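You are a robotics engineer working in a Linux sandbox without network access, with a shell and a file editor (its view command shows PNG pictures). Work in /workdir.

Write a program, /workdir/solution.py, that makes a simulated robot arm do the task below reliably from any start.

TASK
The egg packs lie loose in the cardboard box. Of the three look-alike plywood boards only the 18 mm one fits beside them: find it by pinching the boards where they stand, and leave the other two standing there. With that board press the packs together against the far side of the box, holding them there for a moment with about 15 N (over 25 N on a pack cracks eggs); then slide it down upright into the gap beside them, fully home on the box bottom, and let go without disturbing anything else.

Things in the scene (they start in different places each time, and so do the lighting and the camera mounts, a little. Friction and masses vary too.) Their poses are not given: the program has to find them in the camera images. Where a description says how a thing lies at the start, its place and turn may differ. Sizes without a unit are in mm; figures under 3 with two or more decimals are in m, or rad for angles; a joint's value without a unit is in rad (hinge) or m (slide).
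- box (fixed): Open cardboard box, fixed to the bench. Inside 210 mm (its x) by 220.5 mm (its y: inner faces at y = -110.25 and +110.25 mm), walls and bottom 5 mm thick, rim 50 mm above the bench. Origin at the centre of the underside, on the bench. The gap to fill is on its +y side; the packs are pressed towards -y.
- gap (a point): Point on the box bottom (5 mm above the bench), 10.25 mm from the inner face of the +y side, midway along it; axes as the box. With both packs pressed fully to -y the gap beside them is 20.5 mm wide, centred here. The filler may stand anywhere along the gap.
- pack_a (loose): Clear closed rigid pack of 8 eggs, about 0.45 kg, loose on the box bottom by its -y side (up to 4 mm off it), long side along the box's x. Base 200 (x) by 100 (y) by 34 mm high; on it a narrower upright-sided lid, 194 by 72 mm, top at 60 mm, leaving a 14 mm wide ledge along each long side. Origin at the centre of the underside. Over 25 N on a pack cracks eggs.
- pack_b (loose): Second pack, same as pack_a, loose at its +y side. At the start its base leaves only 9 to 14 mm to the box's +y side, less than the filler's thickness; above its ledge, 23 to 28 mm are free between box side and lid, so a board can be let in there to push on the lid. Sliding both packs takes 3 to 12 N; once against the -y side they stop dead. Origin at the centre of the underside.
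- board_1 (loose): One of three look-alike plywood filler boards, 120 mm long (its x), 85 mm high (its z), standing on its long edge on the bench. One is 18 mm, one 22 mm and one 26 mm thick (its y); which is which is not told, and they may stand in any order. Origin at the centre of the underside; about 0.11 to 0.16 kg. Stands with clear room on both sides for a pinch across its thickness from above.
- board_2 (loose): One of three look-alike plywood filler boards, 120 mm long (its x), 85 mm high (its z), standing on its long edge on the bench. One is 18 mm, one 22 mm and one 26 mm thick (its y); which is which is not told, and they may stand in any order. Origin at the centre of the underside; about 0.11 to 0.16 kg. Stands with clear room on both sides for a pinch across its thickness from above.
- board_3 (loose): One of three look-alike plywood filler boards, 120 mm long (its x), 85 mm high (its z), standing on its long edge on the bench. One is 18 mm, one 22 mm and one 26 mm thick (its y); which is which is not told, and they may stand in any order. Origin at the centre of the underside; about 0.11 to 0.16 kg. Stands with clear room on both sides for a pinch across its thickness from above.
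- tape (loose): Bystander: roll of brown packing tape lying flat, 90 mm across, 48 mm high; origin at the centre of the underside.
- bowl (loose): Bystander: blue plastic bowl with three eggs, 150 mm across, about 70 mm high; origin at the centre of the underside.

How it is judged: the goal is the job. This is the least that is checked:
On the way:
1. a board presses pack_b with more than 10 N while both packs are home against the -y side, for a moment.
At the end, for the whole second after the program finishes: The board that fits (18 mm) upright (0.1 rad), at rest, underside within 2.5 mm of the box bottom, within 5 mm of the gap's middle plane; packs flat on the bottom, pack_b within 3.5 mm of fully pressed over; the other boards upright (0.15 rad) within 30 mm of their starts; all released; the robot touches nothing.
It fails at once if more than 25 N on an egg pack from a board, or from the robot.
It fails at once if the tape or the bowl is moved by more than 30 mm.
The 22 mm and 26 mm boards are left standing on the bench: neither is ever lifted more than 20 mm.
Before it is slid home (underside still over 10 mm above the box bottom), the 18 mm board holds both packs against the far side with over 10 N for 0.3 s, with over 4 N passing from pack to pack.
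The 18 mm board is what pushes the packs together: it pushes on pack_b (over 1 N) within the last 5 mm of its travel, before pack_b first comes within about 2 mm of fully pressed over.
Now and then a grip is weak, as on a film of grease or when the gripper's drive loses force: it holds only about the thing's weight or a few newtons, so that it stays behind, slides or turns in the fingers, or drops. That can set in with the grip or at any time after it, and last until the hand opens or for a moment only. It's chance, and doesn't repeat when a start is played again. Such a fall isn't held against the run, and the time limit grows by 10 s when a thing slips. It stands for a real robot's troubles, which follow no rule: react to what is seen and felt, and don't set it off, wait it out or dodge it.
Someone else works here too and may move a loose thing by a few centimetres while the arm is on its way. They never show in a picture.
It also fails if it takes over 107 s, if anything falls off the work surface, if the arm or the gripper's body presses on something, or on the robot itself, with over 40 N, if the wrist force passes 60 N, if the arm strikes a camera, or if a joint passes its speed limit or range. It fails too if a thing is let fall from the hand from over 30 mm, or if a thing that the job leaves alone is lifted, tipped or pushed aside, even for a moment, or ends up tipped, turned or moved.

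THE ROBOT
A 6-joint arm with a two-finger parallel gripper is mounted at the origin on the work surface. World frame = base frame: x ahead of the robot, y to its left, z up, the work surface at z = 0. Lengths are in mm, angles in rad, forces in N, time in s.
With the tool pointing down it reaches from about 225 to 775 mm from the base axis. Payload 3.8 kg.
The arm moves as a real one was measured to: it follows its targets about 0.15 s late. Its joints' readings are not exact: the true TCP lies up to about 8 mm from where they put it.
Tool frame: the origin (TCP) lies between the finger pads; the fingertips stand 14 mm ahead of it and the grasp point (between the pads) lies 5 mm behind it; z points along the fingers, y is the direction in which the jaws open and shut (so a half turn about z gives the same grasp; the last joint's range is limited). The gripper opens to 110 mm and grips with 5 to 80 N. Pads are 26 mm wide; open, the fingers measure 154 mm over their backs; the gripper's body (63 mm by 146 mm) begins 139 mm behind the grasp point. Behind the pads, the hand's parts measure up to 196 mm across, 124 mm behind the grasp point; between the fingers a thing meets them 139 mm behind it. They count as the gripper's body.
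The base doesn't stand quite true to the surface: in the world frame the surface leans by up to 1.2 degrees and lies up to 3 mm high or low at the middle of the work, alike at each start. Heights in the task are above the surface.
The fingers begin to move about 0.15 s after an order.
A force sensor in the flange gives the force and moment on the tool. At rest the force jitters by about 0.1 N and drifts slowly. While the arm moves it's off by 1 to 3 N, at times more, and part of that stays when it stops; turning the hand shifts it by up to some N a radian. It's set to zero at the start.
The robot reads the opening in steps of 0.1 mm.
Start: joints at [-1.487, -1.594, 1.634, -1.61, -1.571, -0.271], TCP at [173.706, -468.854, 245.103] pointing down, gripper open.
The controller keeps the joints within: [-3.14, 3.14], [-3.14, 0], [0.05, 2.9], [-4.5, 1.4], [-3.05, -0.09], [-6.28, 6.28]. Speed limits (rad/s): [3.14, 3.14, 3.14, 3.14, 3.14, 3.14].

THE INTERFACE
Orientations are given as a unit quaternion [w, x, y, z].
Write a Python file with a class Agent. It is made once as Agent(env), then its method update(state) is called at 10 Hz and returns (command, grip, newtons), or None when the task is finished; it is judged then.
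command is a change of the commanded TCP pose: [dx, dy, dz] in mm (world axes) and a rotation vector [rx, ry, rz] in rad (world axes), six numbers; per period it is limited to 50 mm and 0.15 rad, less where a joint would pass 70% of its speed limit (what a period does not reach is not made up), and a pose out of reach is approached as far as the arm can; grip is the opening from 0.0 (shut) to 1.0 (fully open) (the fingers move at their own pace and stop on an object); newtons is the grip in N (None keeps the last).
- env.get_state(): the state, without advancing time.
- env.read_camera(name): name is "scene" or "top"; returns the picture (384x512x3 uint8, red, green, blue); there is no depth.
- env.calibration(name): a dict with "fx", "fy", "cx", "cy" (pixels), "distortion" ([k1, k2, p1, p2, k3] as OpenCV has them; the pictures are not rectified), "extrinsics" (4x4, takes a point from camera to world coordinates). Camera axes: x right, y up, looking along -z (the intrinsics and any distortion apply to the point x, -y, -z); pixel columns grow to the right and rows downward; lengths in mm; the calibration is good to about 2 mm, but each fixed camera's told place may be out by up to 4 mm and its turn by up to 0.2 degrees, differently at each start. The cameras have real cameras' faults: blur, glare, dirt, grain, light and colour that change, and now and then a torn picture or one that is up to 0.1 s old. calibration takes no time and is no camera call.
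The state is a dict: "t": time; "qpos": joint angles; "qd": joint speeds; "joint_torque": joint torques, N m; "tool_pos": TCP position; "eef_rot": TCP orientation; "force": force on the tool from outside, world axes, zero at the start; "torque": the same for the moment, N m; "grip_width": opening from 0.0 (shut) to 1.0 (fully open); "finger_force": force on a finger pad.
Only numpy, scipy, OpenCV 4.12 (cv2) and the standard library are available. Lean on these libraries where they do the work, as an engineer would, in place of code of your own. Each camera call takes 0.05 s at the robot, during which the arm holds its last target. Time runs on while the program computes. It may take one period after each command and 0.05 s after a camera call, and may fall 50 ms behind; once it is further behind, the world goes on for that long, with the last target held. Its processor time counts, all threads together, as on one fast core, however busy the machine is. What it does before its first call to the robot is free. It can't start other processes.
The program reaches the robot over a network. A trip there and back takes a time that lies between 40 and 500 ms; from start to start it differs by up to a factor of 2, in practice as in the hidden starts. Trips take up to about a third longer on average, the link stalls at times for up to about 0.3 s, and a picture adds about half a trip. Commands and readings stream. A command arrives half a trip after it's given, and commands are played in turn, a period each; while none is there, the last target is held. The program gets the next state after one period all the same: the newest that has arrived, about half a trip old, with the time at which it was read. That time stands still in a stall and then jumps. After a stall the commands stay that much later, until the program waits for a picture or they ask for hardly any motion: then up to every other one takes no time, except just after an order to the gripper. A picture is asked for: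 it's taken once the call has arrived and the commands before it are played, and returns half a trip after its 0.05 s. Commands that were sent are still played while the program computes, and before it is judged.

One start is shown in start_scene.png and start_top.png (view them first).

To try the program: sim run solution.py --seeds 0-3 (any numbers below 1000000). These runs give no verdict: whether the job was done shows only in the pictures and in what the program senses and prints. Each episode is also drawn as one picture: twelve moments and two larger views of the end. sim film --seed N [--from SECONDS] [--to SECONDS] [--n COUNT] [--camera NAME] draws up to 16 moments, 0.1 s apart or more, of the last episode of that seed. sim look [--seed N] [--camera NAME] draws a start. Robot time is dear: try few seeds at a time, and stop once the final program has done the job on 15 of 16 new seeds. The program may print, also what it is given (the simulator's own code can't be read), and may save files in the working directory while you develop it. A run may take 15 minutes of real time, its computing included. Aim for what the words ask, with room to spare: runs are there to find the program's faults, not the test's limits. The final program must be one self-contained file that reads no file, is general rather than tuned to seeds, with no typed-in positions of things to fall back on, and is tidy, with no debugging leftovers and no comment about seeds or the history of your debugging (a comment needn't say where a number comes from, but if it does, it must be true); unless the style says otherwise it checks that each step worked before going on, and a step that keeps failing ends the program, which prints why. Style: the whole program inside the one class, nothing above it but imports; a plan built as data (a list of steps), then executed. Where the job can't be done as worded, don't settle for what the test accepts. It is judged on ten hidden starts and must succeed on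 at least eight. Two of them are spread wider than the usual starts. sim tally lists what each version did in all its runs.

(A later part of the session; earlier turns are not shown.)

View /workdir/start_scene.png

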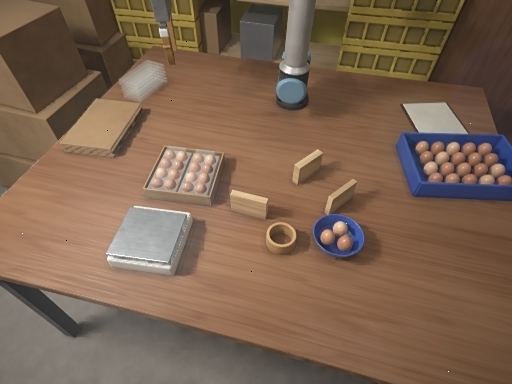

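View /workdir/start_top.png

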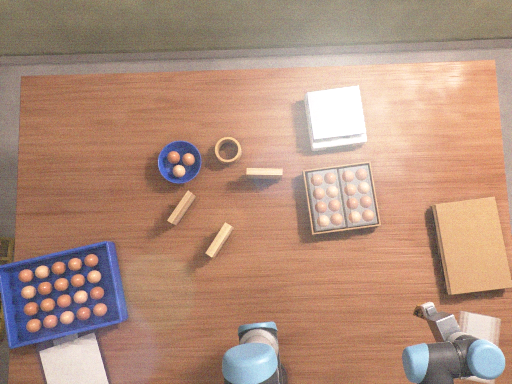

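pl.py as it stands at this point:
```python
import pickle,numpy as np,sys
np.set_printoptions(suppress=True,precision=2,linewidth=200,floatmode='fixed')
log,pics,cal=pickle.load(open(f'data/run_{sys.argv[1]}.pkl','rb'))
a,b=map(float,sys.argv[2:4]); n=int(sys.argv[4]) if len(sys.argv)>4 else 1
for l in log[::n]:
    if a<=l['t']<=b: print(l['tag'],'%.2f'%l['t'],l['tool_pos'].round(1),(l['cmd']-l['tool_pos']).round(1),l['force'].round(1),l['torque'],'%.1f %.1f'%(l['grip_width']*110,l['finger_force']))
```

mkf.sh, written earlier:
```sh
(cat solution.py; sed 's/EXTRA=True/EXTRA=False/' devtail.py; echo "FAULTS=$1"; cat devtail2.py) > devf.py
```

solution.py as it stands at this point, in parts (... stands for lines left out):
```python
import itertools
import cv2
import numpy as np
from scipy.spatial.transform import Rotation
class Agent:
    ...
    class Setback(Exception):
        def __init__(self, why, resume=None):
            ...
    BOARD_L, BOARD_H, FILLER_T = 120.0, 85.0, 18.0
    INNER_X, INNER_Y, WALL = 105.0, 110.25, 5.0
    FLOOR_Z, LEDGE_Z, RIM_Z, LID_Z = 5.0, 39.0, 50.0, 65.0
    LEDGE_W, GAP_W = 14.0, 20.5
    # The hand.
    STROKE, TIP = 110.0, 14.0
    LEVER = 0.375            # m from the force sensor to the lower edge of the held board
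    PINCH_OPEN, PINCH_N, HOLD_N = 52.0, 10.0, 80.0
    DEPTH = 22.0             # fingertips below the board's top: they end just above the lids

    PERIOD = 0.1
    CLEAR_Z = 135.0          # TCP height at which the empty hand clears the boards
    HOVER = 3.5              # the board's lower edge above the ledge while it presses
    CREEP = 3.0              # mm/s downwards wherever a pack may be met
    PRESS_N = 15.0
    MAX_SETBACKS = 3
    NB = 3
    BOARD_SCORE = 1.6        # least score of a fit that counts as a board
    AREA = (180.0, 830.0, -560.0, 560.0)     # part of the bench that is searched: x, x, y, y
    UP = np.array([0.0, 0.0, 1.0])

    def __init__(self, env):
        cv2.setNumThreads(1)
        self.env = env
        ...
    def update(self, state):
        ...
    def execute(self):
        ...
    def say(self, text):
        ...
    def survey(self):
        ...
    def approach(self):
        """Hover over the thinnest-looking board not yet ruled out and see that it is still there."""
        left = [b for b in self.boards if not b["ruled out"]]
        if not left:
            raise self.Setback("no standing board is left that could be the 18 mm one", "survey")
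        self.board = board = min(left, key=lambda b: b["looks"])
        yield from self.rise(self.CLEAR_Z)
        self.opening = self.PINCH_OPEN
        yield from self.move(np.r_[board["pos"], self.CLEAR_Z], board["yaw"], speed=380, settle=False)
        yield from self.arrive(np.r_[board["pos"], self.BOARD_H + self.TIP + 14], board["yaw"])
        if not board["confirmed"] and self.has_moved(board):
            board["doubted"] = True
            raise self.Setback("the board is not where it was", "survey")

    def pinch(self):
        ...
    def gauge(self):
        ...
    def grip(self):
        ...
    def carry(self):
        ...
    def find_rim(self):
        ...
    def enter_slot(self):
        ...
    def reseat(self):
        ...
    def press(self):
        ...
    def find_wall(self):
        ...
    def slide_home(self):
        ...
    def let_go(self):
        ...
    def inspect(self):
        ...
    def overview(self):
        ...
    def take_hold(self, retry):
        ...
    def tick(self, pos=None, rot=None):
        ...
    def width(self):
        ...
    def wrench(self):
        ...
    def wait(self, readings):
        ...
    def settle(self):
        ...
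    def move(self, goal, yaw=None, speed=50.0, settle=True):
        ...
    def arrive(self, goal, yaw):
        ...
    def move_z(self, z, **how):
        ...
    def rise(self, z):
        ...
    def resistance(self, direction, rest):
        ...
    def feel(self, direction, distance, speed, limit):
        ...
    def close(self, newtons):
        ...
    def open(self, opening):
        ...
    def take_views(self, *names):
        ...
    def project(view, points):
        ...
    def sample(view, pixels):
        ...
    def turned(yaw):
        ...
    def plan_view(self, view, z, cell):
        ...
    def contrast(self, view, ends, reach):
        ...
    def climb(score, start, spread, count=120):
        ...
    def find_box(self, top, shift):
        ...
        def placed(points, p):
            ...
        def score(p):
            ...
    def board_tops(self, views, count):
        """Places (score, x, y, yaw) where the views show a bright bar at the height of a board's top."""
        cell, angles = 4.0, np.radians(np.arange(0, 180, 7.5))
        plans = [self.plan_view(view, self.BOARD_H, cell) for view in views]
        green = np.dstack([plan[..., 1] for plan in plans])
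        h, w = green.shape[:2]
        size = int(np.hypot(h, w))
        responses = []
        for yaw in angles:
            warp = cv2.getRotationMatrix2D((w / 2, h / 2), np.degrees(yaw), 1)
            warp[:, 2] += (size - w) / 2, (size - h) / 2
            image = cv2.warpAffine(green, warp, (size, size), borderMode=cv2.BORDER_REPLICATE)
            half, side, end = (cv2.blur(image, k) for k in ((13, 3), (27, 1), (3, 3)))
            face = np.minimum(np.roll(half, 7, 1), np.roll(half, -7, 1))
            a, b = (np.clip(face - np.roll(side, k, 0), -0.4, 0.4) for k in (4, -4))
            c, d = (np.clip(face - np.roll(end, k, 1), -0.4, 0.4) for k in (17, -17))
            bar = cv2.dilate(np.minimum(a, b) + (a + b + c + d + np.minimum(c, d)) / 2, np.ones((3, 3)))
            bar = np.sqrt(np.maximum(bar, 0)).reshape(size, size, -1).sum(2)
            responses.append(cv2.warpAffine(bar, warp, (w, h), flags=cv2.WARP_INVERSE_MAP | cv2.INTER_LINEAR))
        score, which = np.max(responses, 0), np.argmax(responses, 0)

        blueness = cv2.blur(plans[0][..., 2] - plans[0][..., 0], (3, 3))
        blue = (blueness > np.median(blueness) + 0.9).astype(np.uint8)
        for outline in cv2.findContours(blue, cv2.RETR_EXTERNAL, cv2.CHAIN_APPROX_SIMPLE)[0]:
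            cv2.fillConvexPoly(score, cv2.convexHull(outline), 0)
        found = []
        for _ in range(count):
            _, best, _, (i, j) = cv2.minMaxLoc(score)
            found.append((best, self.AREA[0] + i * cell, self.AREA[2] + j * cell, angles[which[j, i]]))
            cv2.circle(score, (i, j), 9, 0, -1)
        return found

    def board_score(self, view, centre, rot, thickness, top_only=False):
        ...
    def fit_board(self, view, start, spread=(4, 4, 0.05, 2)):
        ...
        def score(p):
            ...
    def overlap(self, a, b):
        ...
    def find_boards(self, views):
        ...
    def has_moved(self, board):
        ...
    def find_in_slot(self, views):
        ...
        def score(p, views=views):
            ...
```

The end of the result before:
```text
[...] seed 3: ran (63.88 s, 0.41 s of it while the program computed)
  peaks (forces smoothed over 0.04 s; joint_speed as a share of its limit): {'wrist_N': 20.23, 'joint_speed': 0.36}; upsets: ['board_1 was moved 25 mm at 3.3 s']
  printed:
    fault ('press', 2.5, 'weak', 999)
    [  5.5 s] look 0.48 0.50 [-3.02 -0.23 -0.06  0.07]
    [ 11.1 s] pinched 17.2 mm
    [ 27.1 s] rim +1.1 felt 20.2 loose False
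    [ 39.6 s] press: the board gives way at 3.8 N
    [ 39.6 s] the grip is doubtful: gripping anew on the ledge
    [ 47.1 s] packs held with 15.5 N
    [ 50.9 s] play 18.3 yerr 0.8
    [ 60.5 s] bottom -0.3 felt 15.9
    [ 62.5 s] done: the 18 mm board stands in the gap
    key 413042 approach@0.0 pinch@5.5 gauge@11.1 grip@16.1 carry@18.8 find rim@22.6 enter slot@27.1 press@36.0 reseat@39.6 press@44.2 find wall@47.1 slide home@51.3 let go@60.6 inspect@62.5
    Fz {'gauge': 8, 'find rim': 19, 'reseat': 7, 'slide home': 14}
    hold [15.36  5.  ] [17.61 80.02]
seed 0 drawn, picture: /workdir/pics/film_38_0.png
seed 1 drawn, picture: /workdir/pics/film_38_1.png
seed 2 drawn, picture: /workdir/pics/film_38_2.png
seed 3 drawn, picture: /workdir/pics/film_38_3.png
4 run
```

```bash
cd /workdir; cat > t6.py <<'E'
import pickle,time,numpy as np,cv2
np.set_printoptions(suppress=True,precision=2,linewidth=200)
from solution import Agent
class E:
    def __init__(s,d): s.d=d; s.k=0
    def calibration(s,n): return s.d['cal'][n]
    def read_camera(s,n): s.k+=1; return s.d['im'][n][s.k%3]
for i in range(20):
    a=Agent(E(pickle.load(open(f'data/s{i}.pkl','rb')))); a.NB=6;a.BOARD_SCORE=1.2
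    vs=a.take_views('top','scene'); B=a.find_boards(vs)
    p=a.plan_view(vs[0],85,4.); bl=p[...,2]-p[...,0]; med=np.median(bl)
    def col(b):
        u=np.array([np.cos(b['yaw']),np.sin(b['yaw'])]); P=np.c_[b['top'][:2]+np.outer(np.linspace(-45,45,10),u),np.full(10,85)][None]
        c=a.sample(vs[0],a.project(vs[0],P))[0].mean(0); return round(float(c[2]-c[0]-med),2)
    print(i,round(float(med),2),np.percentile(bl[255:,20:50]-med,[50,75,90]),[col(b) for b in B],[(b['pos'].round(),round(b['score'],2)) for b in B[3:]])
E
python t6.py
```

```text
0 -0.61 [0.88 0.98 1.05] [0.27, 0.25, 0.22] []
1 -0.55 [1.01 1.21 1.28] [0.21, 0.19, 0.21, 0.35] [(array([ 683., -307.]), 1.25)]
2 -0.74 [1.19 1.29 1.32] [0.21, 0.22, 0.24] []
3 -0.57 [1.   1.22 1.25] [0.12, 0.12, 0.13] []
4 -0.66 [1.01 1.11 1.21] [0.2, 0.16, 0.16] []
5 -0.41 [0.56 0.68 0.79] [0.24, 0.34, 0.15, 0.64, 0.46] [(array([391., 497.]), 2.16), (array([267., 556.]), 2.01)]
6 -0.72 [1.32 1.42 1.45] [0.17, 0.2, 0.26, 0.45] [(array([600., -88.]), 1.56)]
7 -0.62 [1.27 1.34 1.36] [0.17, 0.18, 0.18] []
8 -0.64 [1.12 1.22 1.25] [0.16, 0.18, 0.16] []
9 -0.56 [0.63 0.73 0.83] [0.5, 0.33, 0.53, 0.84] [(array([393., 499.]), 2.17)]
10 -0.64 [1.18 1.27 1.35] [0.32, 0.33, 0.2] []
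11 -0.38 [0.45 0.49 0.52] [0.25, 0.31, 0.02] []
12 -0.7 [1.23 1.34 1.37] [0.34, 0.22, 0.3] []
13 -0.53 [0.78 0.85 0.9 ] [0.05, 0.1, 0.08, -0.04] [(array([783.,  91.]), 1.33)]
14 -0.54 [1.12 1.19 1.22] [0.11, 0.14, 0.08, 0.2] [(array([460., -96.]), 1.44)]
15 -0.6 [1.27 1.34 1.36] [0.14, 0.13, 0.08] []
16 -0.74 [1.26 1.34 1.39] [0.25, 0.25, 0.18] []
17 -0.52 [0.66 0.79 0.88] [0.23, 0.1, 0.21, 0.61] [(array([219., 514.]), 2.17)]
18 -0.55 [1.3  1.35 1.37] [0.27, 0.42, 0.13] []
19 -0.63 [1.13 1.21 1.23] [0.23, 0.18, 0.17] []
```

```bash
cd /workdir; cat > ed3.py <<'E'
s=open('solution.py').read()
def rep(a,b):
    global s
    assert s.count(a)==1,a
    s=s.replace(a,b)
rep('''        blueness = cv2.blur(plans[0][..., 2] - plans[0][..., 0], (3, 3))
        blue = (blueness > np.median(blueness) + 0.9).astype(np.uint8)
''','''        # Blue containers have bright rims too, and no board stands inside one.
        blue = (cv2.blur(plans[0][..., 2] - plans[0][..., 0], (3, 3)) > 0.07).astype(np.uint8)
''')
rep('''        yield from self.move(np.r_[board["pos"], self.CLEAR_Z], board["yaw"], speed=380, settle=False)
        yield from self.arrive(np.r_[board["pos"], self.BOARD_H + self.TIP + 14], board["yaw"])
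''','''        sight = board["pos"] - self.env.calibration("scene")["extrinsics"][:2, 3]
        behind = board["pos"] + 40 * sight / np.linalg.norm(sight)
        yield from self.move(np.r_[behind, self.CLEAR_Z], board["yaw"], speed=380)
''')
rep('''            raise self.Setback("the board is not where it was", "survey")
''','''            raise self.Setback("the board is not where it was", "survey")
        yield from self.arrive(np.r_[board["pos"], self.BOARD_H + self.TIP + 14], board["yaw"])
''')
rep("CLEAR_Z = 135.0","CLEAR_Z = 130.0")
rep("BOARD_SCORE = 1.6","BOARD_SCORE = 1.65")
open('solution.py','w').write(s)
E
python ed3.py; python t6.py | cut -c1-200 | grep array
sh mkf.sh "{390749:('carry',1.6,19,6),398946:('find rim',1.5,19,4),427002:('enter slot',6.5,19,4),387287:('slide home',3,19,6),421005:('aim',16,.02),398161:('aim',-15,-.025)}"; sim run devf.py --seeds 4-9
```

```text
1 -0.55 [1.01 1.21 1.28] [0.21, 0.19, 0.21, 0.35] [(array([ 683., -307.]), 1.25)]
5 -0.41 [0.56 0.68 0.79] [0.24, 0.34, 0.15, 0.27] [(array([ 570., -297.]), 1.31)]
6 -0.72 [1.32 1.42 1.45] [0.17, 0.2, 0.26, 0.45] [(array([600., -88.]), 1.56)]
13 -0.53 [0.78 0.85 0.9 ] [0.05, 0.1, 0.08, -0.04] [(array([783.,  91.]), 1.33)]
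14 -0.54 [1.12 1.19 1.22] [0.11, 0.14, 0.08, 0.2] [(array([460., -96.]), 1.44)]
seed 4: ran (52.67 s, 1.74 s of it while the program computed)
  peaks (forces smoothed over 0.04 s; joint_speed as a share of its limit): {'wrist_N': 15.31, 'joint_speed': 0.39}
  printed:
    fault ('carry', 1.6, 19, 6)
    [  5.2 s] look 0.64 0.66 [ 1.79 -0.02 -0.04 -0.79]
    [ 12.7 s] pinched 17.2 mm
    [ 23.5 s] carry: the board has slipped out
    [ 26.6 s] inspect: the board stands on the bench
    [ 33.5 s] look 0.67 0.70 [0.09 0.64 0.01 0.1 ]
    [ 41.3 s] pinched 24.0 mm
    [ 41.9 s] pinch: too thick, trying another board
    [ 41.9 s] approach: no standing board is left that could be the 18 mm one
    [ 45.1 s] approach: no standing board is left that could be the 18 mm one
    [ 45.1 s] approach: no standing board is left that could be the 18 mm one
    [ 45.1 s] approach: no standing board is left that could be the 18 mm one
    [ 45.1 s] giving up at step 'approach'
    key 390749 approach@0.0 pinch@7.4 gauge@12.7 grip@18.0 carry@20.8 inspect@23.5 approach@26.6 pinch@36.0 survey@41.9 approach@45.1
    Fz {'gauge': 16}
    hold [10.19  0.  ] [19.07 79.99]
seed 5: ran (77.45 s, 0.4 s of it while the program computed)
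  peaks (forces smoothed over 0.04 s; joint_speed as a share of its limit): {'wrist_N': 15.7, 'joint_speed': 0.43}
  printed:
    fault ('find rim', 1.5, 19, 4)
    [  5.9 s] look 0.76 0.79 [ 0.13  0.62 -0.01 -0.07]
    [ 13.9 s] pinched 17.2 mm
    [ 29.7 s] rim +13.7 felt 10.4 loose True
    [ 40.3 s] the grip is doubtful: gripping anew on the ledge
    [ 57.3 s] packs held with 15.3 N
    [ 62.4 s] play 20.8 yerr 2.9
    [ 73.8 s] bottom -0.1 felt 15.0
    [ 75.9 s] done: the 18 mm board stands in the gap
    key 398946 approach@0.0 pinch@8.4 gauge@13.9 grip@19.7 carry@22.7 find rim@26.6 enter slot@29.7 reseat@40.3 press@51.4 find wall@57.3 slide home@62.8 let go@74.0 inspect@75.9
    Fz {'gauge': 14, 'find rim': 9, 'reseat': 9, 'slide home': 13}
    hold [8.08 0.  ] [18.93 80.65]
seed 6: ran (76.23 s, 0.38 s of it while the program computed)
  peaks (forces smoothed over 0.04 s; joint_speed as a share of its limit): {'wrist_N': 28.39, 'joint_speed': 0.58}
  printed:
    fault ('enter slot', 6.5, 19, 4)
    [  5.8 s] look 0.61 0.63 [-0.55 -0.51  0.01  0.25]
    [ 13.6 s] pinched 17.2 mm
    [ 31.1 s] rim +1.0 felt 26.8 loose False
    [ 38.9 s] enter slot: stopped as if on the rim
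    [ 44.5 s] the grip is doubtful: gripping anew on the ledge
    [ 56.9 s] packs held with 16.6 N
    [ 61.1 s] play 18.0 yerr 0.4
    [ 72.6 s] bottom -0.2 felt 15.7
    [ 74.7 s] done: the 18 mm board stands in the gap
    key 427002 approach@0.0 pinch@8.1 gauge@13.6 grip@19.4 carry@22.5 find rim@26.0 enter slot@31.1 reseat@44.5 press@53.3 find wall@56.9 slide home@61.6 let go@72.8 inspect@74.7
    Fz {'gauge': 16, 'find rim': 26, 'enter slot': 9, 'reseat': 11, 'slide home': 15}
    hold [14.83  0.03] [19.07 80.01]
seed 7: ran (59.23 s, 0.72 s of it while the program computed)
  peaks (forces smoothed over 0.04 s; joint_speed as a share of its limit): {'wrist_N': 28.62, 'joint_speed': 0.43}
  printed:
    fault ('slide home', 3, 19, 6)
    [  5.6 s] look 0.76 0.79 [ 0.62 -0.08 -0.    0.22]
    [ 13.1 s] pinched 17.2 mm
    [ 29.8 s] rim +0.8 felt 25.7 loose False
    [ 44.2 s] packs held with 15.9 N
    [ 48.1 s] play 18.3 yerr 1.8
    [ 52.7 s] slide home: the board has slipped out
    [ 55.9 s] slot [  0.52 100.04   6.23] 0.83 0.49
    [ 55.9 s] done: the 18 mm board stands in the gap
    key 387287 approach@0.0 pinch@7.9 gauge@13.1 grip@18.7 carry@21.5 find rim@25.1 enter slot@29.8 press@39.3 find wall@44.2 slide home@48.6 inspect@52.7
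    Fz {'gauge': 16, 'find rim': 25}
    hold [12.18  0.  ] [19.07 80.03]
seed 8: ran (72.98 s, 0.23 s of it while the program computed)
  peaks (forces smoothed over 0.04 s; joint_speed as a share of its limit): {'wrist_N': 25.15, 'joint_speed': 0.41}; upsets: ['board_1 was moved 16 mm at 4.3 s']
  printed:
    fault ('aim', 16, 0.02)
    [  5.7 s] look 0.84 0.88 [-0.    0.01  0.    0.06]
    [ 12.7 s] pinched 17.2 mm
    [ 33.8 s] find rim: the rim was not felt
    [ 40.1 s] rim -0.1 felt 23.4 loose False
    [ 54.9 s] packs held with 15.5 N
    [ 58.3 s] play 16.4 yerr 0.9
    [ 69.3 s] bottom -0.1 felt 18.0
    [ 71.5 s] done: the 18 mm board stands in the gap
    key 421005 approach@0.0 pinch@7.6 gauge@12.7 grip@17.6 carry@20.4 find rim@24.4 carry@33.8 find rim@35.2 enter slot@40.1 press@50.0 find wall@54.9 slide home@58.8 let go@69.8 inspect@71.5
    Fz {'gauge': 7, 'find rim': 23, 'slide home': 19}
    hold [15.36 80.  ] [15.36 80.04]
seed 9: ran (68.01 s, 0.38 s of it while the program computed)
  peaks (forces smoothed over 0.04 s; joint_speed as a share of its limit): {'wrist_N': 15.35, 'joint_speed': 0.46}; upsets: ['board_1 was moved 22 mm at 4.2 s']
  printed:
    fault ('aim', -15, -0.025)
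    [  5.1 s] look 0.75 0.78 [ 0.32  0.35 -0.01 -0.24]
    [ 12.1 s] pinched 17.2 mm
    [ 31.7 s] rim -9.8 felt 8.9 loose True
    [ 39.4 s] the grip is doubtful: gripping anew on the ledge
    [ 43.3 s] reseat: the grip is weak
    [ 43.3 s] the grip is doubtful: gripping anew on the ledge
    [ 51.0 s] packs held with 15.0 N
    [ 55.0 s] play 19.9 yerr 6.1
    [ 64.5 s] bottom -0.1 felt 11.1
    [ 66.5 s] done: the 18 mm board stands in the gap
    key 398161 approach@0.0 pinch@7.2 gauge@12.1 grip@16.9 carry@19.6 find rim@23.4 enter slot@31.7 reseat@39.4 press@45.0 find wall@51.0 slide home@55.4 let go@64.7 inspect@66.5
    Fz {'gauge': 13, 'find rim': 8, 'reseat': 9, 'slide home': 10}
    hold [13.77 80.  ] [15.36 80.49]
seed 4 drawn, picture: /workdir/pics/film_44_4.png
seed 5 drawn, picture: /workdir/pics/film_44_5.png
seed 6 drawn, picture: /workdir/pics/film_44_6.png
seed 7 drawn, picture: /workdir/pics/film_44_7.png
seed 8 drawn, picture: /workdir/pics/film_44_8.png
seed 9 drawn, picture: /workdir/pics/film_44_9.png
6 run
```

```bash
cd /workdir; sim film --seed 4 --from 22 --to 24.3 --n 12; python pl.py 398161 41.5 45.2; python pl.py 390749 39 42.2 2; python pl.py 398946 26 58 6
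```

View /workdir/pics/film_44_4.png

```text
picture: /workdir/pics/part_0_4.png
reseat 41.54 [ 550.60 -107.70  120.40] [-0.10  0.00 -0.10] [-6.40 -3.10 -0.30] [-0.01 -0.29  0.11] 15.4 80.0
reseat 41.65 [ 550.60 -107.70  120.40] [-0.10  0.00 -0.10] [-6.00 -2.50 -0.30] [ 0.13 -0.20  0.13] 16.0 23.1
reseat 41.69 [ 550.50 -107.70  120.30] [-0.00  0.00 -0.00] [-6.30 -3.30 -0.70] [ 0.03 -0.07  0.12] 23.2 0.0
reseat 41.83 [ 550.50 -107.70  120.30] [0.00 0.00 0.00] [-6.80 -3.00 -0.60] [ 0.04 -0.07  0.12] 29.5 0.0
reseat 41.92 [ 550.50 -107.60  120.30] [ 0.00  0.00 -0.00] [-6.70 -3.00 -0.50] [ 0.02 -0.07  0.13] 29.9 0.0
reseat 42.03 [ 550.50 -107.60  120.30] [ 0.00 -0.00 -0.00] [-6.60 -2.90 -0.60] [ 0.03 -0.08  0.13] 30.1 0.0
reseat 42.15 [ 550.50 -107.60  120.30] [ 0.00  0.00 -0.00] [-6.80 -2.90 -0.50] [ 0.07 -0.07  0.12] 30.1 0.1
reseat 42.25 [ 550.50 -107.70  120.30] [-0.00  0.00 -0.00] [-6.70 -3.10 -0.50] [ 0.03 -0.08  0.12] 27.1 0.0
reseat 42.35 [ 550.50 -107.70  120.30] [ 0.00  0.00 -0.00] [-6.50 -3.30 -0.60] [ 0.04 -0.08  0.12] 22.5 0.0
reseat 42.44 [ 550.50 -107.60  120.30] [0.00 0.00 0.00] [-6.80 -3.10 -0.20] [ 0.04 -0.07  0.12] 18.0 0.0
reseat 42.55 [ 550.50 -107.70  120.30] [ 0.00  0.00 -0.00] [-6.90 -3.30 -0.40] [-0.00 -0.08  0.13] 15.4 80.0
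reseat 42.64 [ 550.50 -107.70  120.30] [ 0.00  0.00 -0.00] [-6.60 -3.00 -0.40] [ 0.04 -0.08  0.12] 15.9 24.9
reseat 42.74 [ 550.50 -107.70  120.30] [ 0.00  0.00 -0.00] [-6.80 -3.00 -0.30] [ 0.06 -0.07  0.13] 17.6 3.6
reseat 42.85 [ 550.50 -107.60  120.30] [ 0.00 -0.00  0.00] [-6.70 -2.80 -0.40] [ 0.06 -0.07  0.12] 17.6 3.4
reseat 42.94 [ 550.50 -107.60  120.30] [ 0.00 -0.00 -0.00] [-6.70 -2.90 -0.50] [ 0.06 -0.07  0.13] 17.6 3.4
reseat 43.03 [ 550.50 -107.60  120.30] [ 0.00 -0.00  0.00] [-6.60 -3.10 -0.10] [ 0.06 -0.07  0.12] 17.6 3.4
reseat 43.15 [ 550.50 -107.60  120.30] [ 0.00  0.00 -0.00] [-6.70 -3.20 -0.40] [ 0.07 -0.07  0.12] 17.6 3.4
reseat 43.25 [ 550.50 -107.60  120.30] [0.00 0.00 0.00] [-6.70 -2.90 -0.30] [ 0.03 -0.07  0.12] 23.4 0.0
reseat 43.32 [ 550.50 -107.70  120.30] [ 0.00  0.00 -0.00] [-6.60 -2.90 -0.40] [ 0.04 -0.08  0.13] 28.3 0.0
reseat 43.43 [ 550.50 -107.70  120.30] [ 0.00  0.00 -0.00] [-6.80 -3.20 -0.50] [ 0.03 -0.08  0.12] 29.9 0.0
reseat 43.55 [ 550.50 -107.60  120.30] [ 0.00  0.00 -0.00] [-6.70 -3.20 -0.60] [ 0.03 -0.07  0.13] 29.9 0.0
reseat 43.65 [ 550.50 -107.60  120.30] [ 0.00 -0.00  0.00] [-6.90 -3.10 -0.40] [ 0.03 -0.07  0.12] 30.1 0.0
reseat 43.73 [ 550.50 -107.60  120.30] [ 0.00 -0.00 -0.00] [-6.50 -2.90 -0.40] [ 0.03 -0.07  0.12] 28.7 0.0
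reseat 43.82 [ 550.50 -107.60  120.30] [ 0.00 -0.00 -0.00] [-6.50 -3.20 -0.40] [ 0.03 -0.07  0.12] 25.7 0.0
reseat 43.95 [ 550.50 -107.60  120.30] [ 0.00 -0.00  0.00] [-6.70 -1.90 -0.60] [ 0.33 -0.07  0.12] 18.0 0.1
reseat 44.05 [ 550.50 -107.70  120.30] [0.00 0.00 0.00] [-6.40 -3.30 -0.80] [-0.03 -0.12  0.13] 14.0 80.2
reseat 44.15 [ 550.50 -107.70  120.30] [0.00 0.00 0.00] [-6.50 -3.30 -1.00] [-0.02 -0.10  0.12] 13.8 80.0
reseat 44.23 [ 550.50 -107.70  120.30] [0.00 0.00 0.00] [-6.80 -3.40 -0.70] [-0.02 -0.10  0.13] 13.8 80.0
reseat 44.34 [ 550.50 -107.70  120.30] [0.00 0.00 1.80] [-6.60 -3.10 -0.80] [-0.02 -0.11  0.13] 13.8 80.0
reseat 44.44 [ 550.50 -107.70  120.30] [0.00 0.00 3.50] [-6.50 -3.10 -0.70] [-0.02 -0.11  0.12] 13.8 80.0
reseat 44.54 [ 550.50 -107.70  120.30] [0.00 0.00 3.50] [-6.70 -3.40 -1.70] [ 0.03 -0.09  0.12] 13.8 80.0
reseat 44.63 [ 550.40 -107.60  121.00] [ 0.10 -0.00  2.90] [-6.30 -3.10 -1.80] [ 0.03 -0.09  0.12] 13.8 80.0
reseat 44.75 [ 550.50 -107.60  122.60] [ 0.10 -0.00  1.20] [-6.20 -2.80 -2.20] [ 0.02 -0.09  0.12] 13.8 80.0
reseat 44.85 [ 550.50 -107.60  123.40] [ 0.00 -0.00  0.40] [-5.90 -2.60 -1.60] [ 0.02 -0.08  0.11] 13.8 80.0
reseat 44.94 [ 550.50 -107.60  123.60] [ 0.00 -0.00  0.20] [-6.00 -2.60 -1.10] [ 0.02 -0.08  0.11] 13.8 80.0
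press 45.04 [ 550.40 -107.60  123.70] [ 0.10 -0.40  0.10] [-6.20 -2.60 -1.40] [ 0.02 -0.08  0.10] 13.8 80.0
press 45.14 [ 550.40 -107.60  123.70] [ 0.20 -0.80  0.10] [-6.50 -2.50 -1.40] [ 0.03 -0.08  0.11] 13.8 80.0
pinch 39.12 [508.90 -42.20  93.00] [ 0.00  0.00 -9.10] [ 4.40 -1.80 -0.40] [-0.04 -0.15 -0.04] 52.0 0.0
pinch 39.37 [508.90 -42.20  92.30] [ -0.00   0.00 -13.30] [ 4.30 -1.70  0.30] [-0.03 -0.14 -0.03] 52.0 0.0
pinch 39.57 [508.90 -42.20  87.00] [-0.00  0.00 -8.00] [ 4.70 -2.50 -0.20] [-0.04 -0.16 -0.04] 52.0 0.0
pinch 39.72 [508.80 -42.10  81.90] [ 0.00 -0.00 -2.90] [ 5.30 -2.20  0.10] [-0.04 -0.17 -0.04] 52.0 0.0
pinch 39.95 [508.90 -42.20  79.20] [ 0.00 -0.00 -0.20] [ 4.20 -1.80  0.10] [-0.03 -0.15 -0.03] 52.0 0.0
pinch 40.16 [508.90 -42.20  79.00] [ 0.00 -0.00 -0.00] [ 4.40 -1.80  0.20] [-0.03 -0.15 -0.04] 52.0 0.0
pinch 40.37 [508.90 -42.20  79.00] [-0.00  0.00 -0.00] [ 4.10 -2.10  0.10] [-0.03 -0.15 -0.03] 52.0 0.0
pinch 40.56 [508.90 -42.20  79.00] [ 0.00  0.00 -0.00] [ 4.20 -1.80  0.30] [-0.04 -0.15 -0.04] 47.0 0.0
pinch 40.77 [508.90 -42.20  79.00] [ 0.00  0.00 -0.00] [ 4.30 -1.70  0.00] [-0.04 -0.16 -0.03] 35.6 0.0
pinch 40.97 [508.90 -42.20  79.00] [0.00 0.00 0.00] [ 4.10 -2.30  0.20] [-0.20 -0.11 -0.02] 26.2 0.7
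pinch 41.16 [508.90 -42.00  79.00] [-0.00 -0.10 -0.00] [ 4.00 -1.00  1.00] [ 0.29 -0.12  0.00] 24.0 8.9
pinch 41.33 [508.90 -42.00  79.00] [-0.00 -0.10 -0.00] [ 4.20 -1.00  1.00] [ 0.28 -0.12 -0.01] 24.0 8.9
pinch 41.55 [508.90 -42.00  79.00] [-0.00 -0.10 -0.00] [ 4.00 -1.00  1.00] [ 0.29 -0.11 -0.00] 24.0 8.9
pinch 41.77 [508.90 -42.20  79.00] [ 0.00 -0.00 -0.00] [ 4.10 -1.90  0.30] [-0.04 -0.15 -0.04] 47.1 0.0
survey 41.97 [508.90 -42.20  79.00] [-0.00  0.00 13.20] [ 4.30 -2.00  0.30] [-0.05 -0.15 -0.03] 51.9 0.0
survey 42.17 [508.80 -42.20  79.10] [ 0.00 -0.00 37.70] [ 4.40 -1.90 -0.20] [-0.04 -0.15 -0.03] 52.0 0.0
carry 26.38 [ 526.10 -125.90  154.30] [ 0.10 -0.00 -0.10] [ 6.40 -4.80 -1.20] [-0.27 -0.42 -0.13] 15.4 80.0
find rim 27.02 [ 526.20 -125.90  153.90] [ 0.00 -0.00 -2.50] [ 6.60 -4.60 -1.10] [-0.28 -0.42 -0.13] 15.4 80.0
find rim 27.45 [ 526.10 -125.90  151.50] [ 0.10 -0.00 -2.50] [ 6.20 -4.80 -0.90] [-0.28 -0.39 -0.11] 15.4 80.0
find rim 28.22 [ 526.20 -125.90  148.00] [ 0.10 -0.00 -2.40] [ 5.90 -4.90 -1.00] [-0.31 -0.40 -0.10] 15.4 80.0
find rim 28.76 [ 526.20 -125.90  145.10] [ 0.00 -0.00 -2.50] [ 5.40 -4.60  0.30] [-0.22 -0.37 -0.12] 18.9 0.0
find rim 29.38 [ 526.20 -125.90  142.70] [ 0.00 -0.00  1.20] [ 5.80 -5.20 -0.80] [-0.28 -0.41 -0.10] 17.1 5.7
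enter slot 30.02 [ 526.20 -125.90  143.90] [ 0.00 -0.00  4.00] [ 5.70 -5.20 -0.70] [-0.31 -0.43 -0.09] 16.9 5.6
enter slot 30.54 [ 526.20 -125.90  147.80] [-0.10 -1.60  0.10] [ 6.60 -4.40 -1.20] [-0.26 -0.43 -0.13] 8.1 80.0
enter slot 31.22 [ 525.90 -128.40  147.80] [-0.20 -2.90  0.10] [ 6.00 -5.00 -1.40] [-0.28 -0.39 -0.12] 8.1 80.0
enter slot 31.77 [ 525.70 -131.70  147.80] [-0.20 -3.20  0.10] [ 5.90 -5.40 -1.40] [-0.30 -0.39 -0.10] 8.1 80.0
enter slot 32.42 [ 525.30 -135.70  147.80] [-0.20 -3.20  0.10] [ 5.90 -5.20 -1.20] [-0.30 -0.39 -0.10] 8.1 80.0
enter slot 33.02 [ 525.00 -139.60  147.80] [-0.20 -3.20  0.10] [ 6.20 -4.60 -1.30] [-0.29 -0.41 -0.12] 8.1 80.0
enter slot 33.62 [ 524.60 -143.40  147.80] [-0.20 -3.20  0.10] [ 6.20 -4.40 -1.50] [-0.09 -0.43 -0.12] 8.1 80.0
enter slot 34.23 [ 524.50 -144.20  147.80] [0.10 0.40 0.10] [ 6.50 -4.40 -0.60] [-0.16 -0.42 -0.14] 8.1 80.0
enter slot 34.80 [ 524.60 -143.50  147.80] [0.10 0.70 0.10] [ 6.80 -5.00 -0.90] [-0.30 -0.42 -0.12] 8.1 80.0
enter slot 35.42 [ 524.70 -142.80  147.80] [ 0.10 -0.00 -1.10] [ 6.30 -4.80 -0.80] [-0.29 -0.41 -0.13] 8.1 80.0
enter slot 35.98 [ 524.70 -142.80  146.50] [ 0.10 -0.00 -1.10] [ 6.20 -4.90 -0.90] [-0.26 -0.40 -0.12] 8.1 80.0
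enter slot 36.61 [ 524.70 -142.80  145.00] [ 0.10 -0.00 -1.10] [ 6.40 -4.90 -0.90] [-0.28 -0.42 -0.13] 8.1 80.0
enter slot 37.18 [ 524.70 -142.80  143.70] [ 0.10 -0.00 -1.10] [ 6.00 -5.10 -1.20] [-0.30 -0.40 -0.11] 8.1 80.0
enter slot 37.82 [ 524.70 -142.80  142.50] [ 0.10 -0.00 -1.10] [ 6.10 -5.10 -0.90] [-0.31 -0.41 -0.11] 8.1 80.0
enter slot 38.41 [ 524.70 -142.80  141.00] [ 0.10 -0.00 -1.10] [ 6.20 -4.90 -1.20] [-0.30 -0.39 -0.11] 8.1 80.0
enter slot 39.01 [ 524.70 -142.80  139.50] [ 0.10 -0.00 -1.10] [ 6.00 -4.90 -0.90] [-0.30 -0.39 -0.10] 8.1 80.0
enter slot 39.62 [ 524.70 -142.80  138.10] [ 0.10 -0.00 -1.10] [ 6.00 -4.90 -1.10] [-0.29 -0.39 -0.10] 8.1 80.0
enter slot 40.21 [ 524.70 -142.80  136.60] [ 0.10 -0.00 -0.20] [ 6.00 -5.20 -1.10] [-0.29 -0.39 -0.10] 8.1 80.0
reseat 40.83 [ 524.70 -142.80  135.90] [ 0.10 -0.00 -1.30] [ 5.80 -5.30 -0.20] [-0.27 -0.36 -0.10] 8.1 80.0
reseat 41.38 [ 524.80 -142.90  134.70] [-0.10  0.00  0.20] [ 4.60 -4.30  6.50] [ 0.04  0.14 -0.12] 8.3 80.0
reseat 42.02 [ 524.80 -142.90  134.90] [-0.10 -0.00 -0.00] [ 6.70 -5.10  0.90] [-0.24 -0.51 -0.11] 8.2 80.0
reseat 42.60 [ 524.70 -142.90  134.90] [ 0.00 -0.00 -0.90] [ 6.00 -5.00  0.60] [-0.28 -0.38 -0.11] 30.1 0.0
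reseat 43.21 [ 524.70 -142.90  133.80] [ 0.00 -0.00 -1.20] [ 6.20 -5.10  0.10] [-0.29 -0.39 -0.11] 30.1 0.0
reseat 43.81 [ 524.70 -142.90  132.40] [ 0.00  0.00 -1.20] [ 5.80 -4.90 -0.00] [-0.28 -0.37 -0.10] 30.1 0.0
reseat 44.41 [ 524.70 -142.90  131.00] [ 0.00 -0.00 -1.20] [ 5.90 -5.50 -0.00] [-0.31 -0.39 -0.10] 30.1 0.0
reseat 45.02 [ 524.70 -142.90  129.60] [ 0.00 -0.00 -1.20] [ 6.10 -5.40 -0.00] [-0.31 -0.38 -0.10] 30.1 0.0
reseat 45.61 [ 524.70 -142.90  128.10] [ 0.00 -0.00 -1.20] [ 5.90 -5.00  0.10] [-0.29 -0.39 -0.11] 30.1 0.0
reseat 46.17 [ 524.70 -142.90  126.90] [ 0.00 -0.00 -1.20] [ 5.90 -4.90  0.20] [-0.29 -0.37 -0.10] 30.1 0.0
reseat 46.81 [ 524.70 -142.90  125.50] [ 0.00 -0.00 -1.20] [ 6.10 -5.30  0.10] [-0.30 -0.39 -0.10] 30.1 0.0
reseat 47.42 [ 524.70 -142.90  124.00] [ 0.00 -0.00 -1.20] [ 6.00 -4.60  0.20] [-0.27 -0.39 -0.11] 30.1 0.0
reseat 48.01 [ 524.70 -142.90  122.70] [ 0.00 -0.00 -1.20] [ 5.90 -4.40  0.00] [-0.25 -0.38 -0.12] 30.1 0.0
reseat 48.62 [ 524.70 -142.90  121.40] [ 0.00 -0.00 -1.20] [ 5.90 -5.00  0.70] [-0.27 -0.36 -0.09] 30.1 0.0
reseat 49.23 [ 524.70 -142.90  120.00] [ 0.00 -0.00 -0.80] [ 5.90 -5.10 -0.10] [-0.30 -0.37 -0.09] 30.1 0.0
reseat 49.83 [ 524.70 -142.90  119.20] [ 0.00 -0.00  0.00] [ 5.30 -5.50  0.20] [-0.32 -0.35 -0.08] 30.1 0.0
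reseat 50.40 [ 524.70 -142.90  119.20] [0.00 0.00 0.00] [ 5.20 -5.70  0.00] [-0.37 -0.36 -0.07] 13.9 80.0
reseat 50.99 [ 524.60 -142.80  120.30] [ 0.10 -0.10  2.40] [ 5.90 -5.10 -1.40] [-0.30 -0.37 -0.09] 13.9 80.0
press 51.61 [ 524.70 -142.80  122.60] [-0.00 -1.20  0.10] [ 6.20 -5.20 -1.30] [-0.32 -0.41 -0.10] 13.9 80.0
press 52.21 [ 524.60 -144.10  122.60] [-0.10 -2.40  0.10] [ 6.00 -3.70 -0.80] [ 0.23 -0.41 -0.10] 13.9 80.0
press 52.83 [ 524.30 -146.50  122.60] [-0.10 -2.30  0.10] [ 5.60 -3.80 -0.60] [ 0.23 -0.42 -0.10] 13.9 80.0
press 53.42 [ 524.10 -148.90  122.60] [-0.10 -2.30  0.10] [ 6.20 -3.40 -0.50] [ 0.26 -0.45 -0.12] 13.9 80.0
press 54.00 [ 523.90 -151.20  122.60] [-0.10 -2.40  0.10] [ 6.00 -3.70  0.10] [ 0.27 -0.41 -0.10] 13.9 80.0
press 54.58 [ 523.80 -152.90  122.60] [-0.10 -2.30  0.10] [ 6.20 -3.00 -0.20] [ 0.30 -0.41 -0.12] 13.9 80.0
press 55.23 [ 523.60 -154.80  122.60] [-0.20 -2.80  0.10] [ 6.40 -1.80  0.00] [ 0.84 -0.48 -0.12] 13.9 80.0
press 55.83 [ 523.50 -156.50  122.50] [-0.30 -3.20  0.20] [6.40 3.20 1.70] [ 2.76 -0.55 -0.16] 13.9 80.1
press 56.42 [ 523.40 -158.00  122.50] [-0.30 -2.70  0.20] [6.10 8.30 3.90] [ 4.77 -0.56 -0.19] 13.9 80.3
press 57.02 [ 523.40 -158.50  122.50] [-0.30 -2.30  0.20] [ 6.50 10.10  4.50] [ 5.37 -0.59 -0.20] 13.9 80.4
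find wall 57.60 [ 523.40 -158.50  122.50] [0.20 3.10 0.10] [ 6.60 10.10  4.50] [ 5.40 -0.60 -0.19] 13.9 80.4
```

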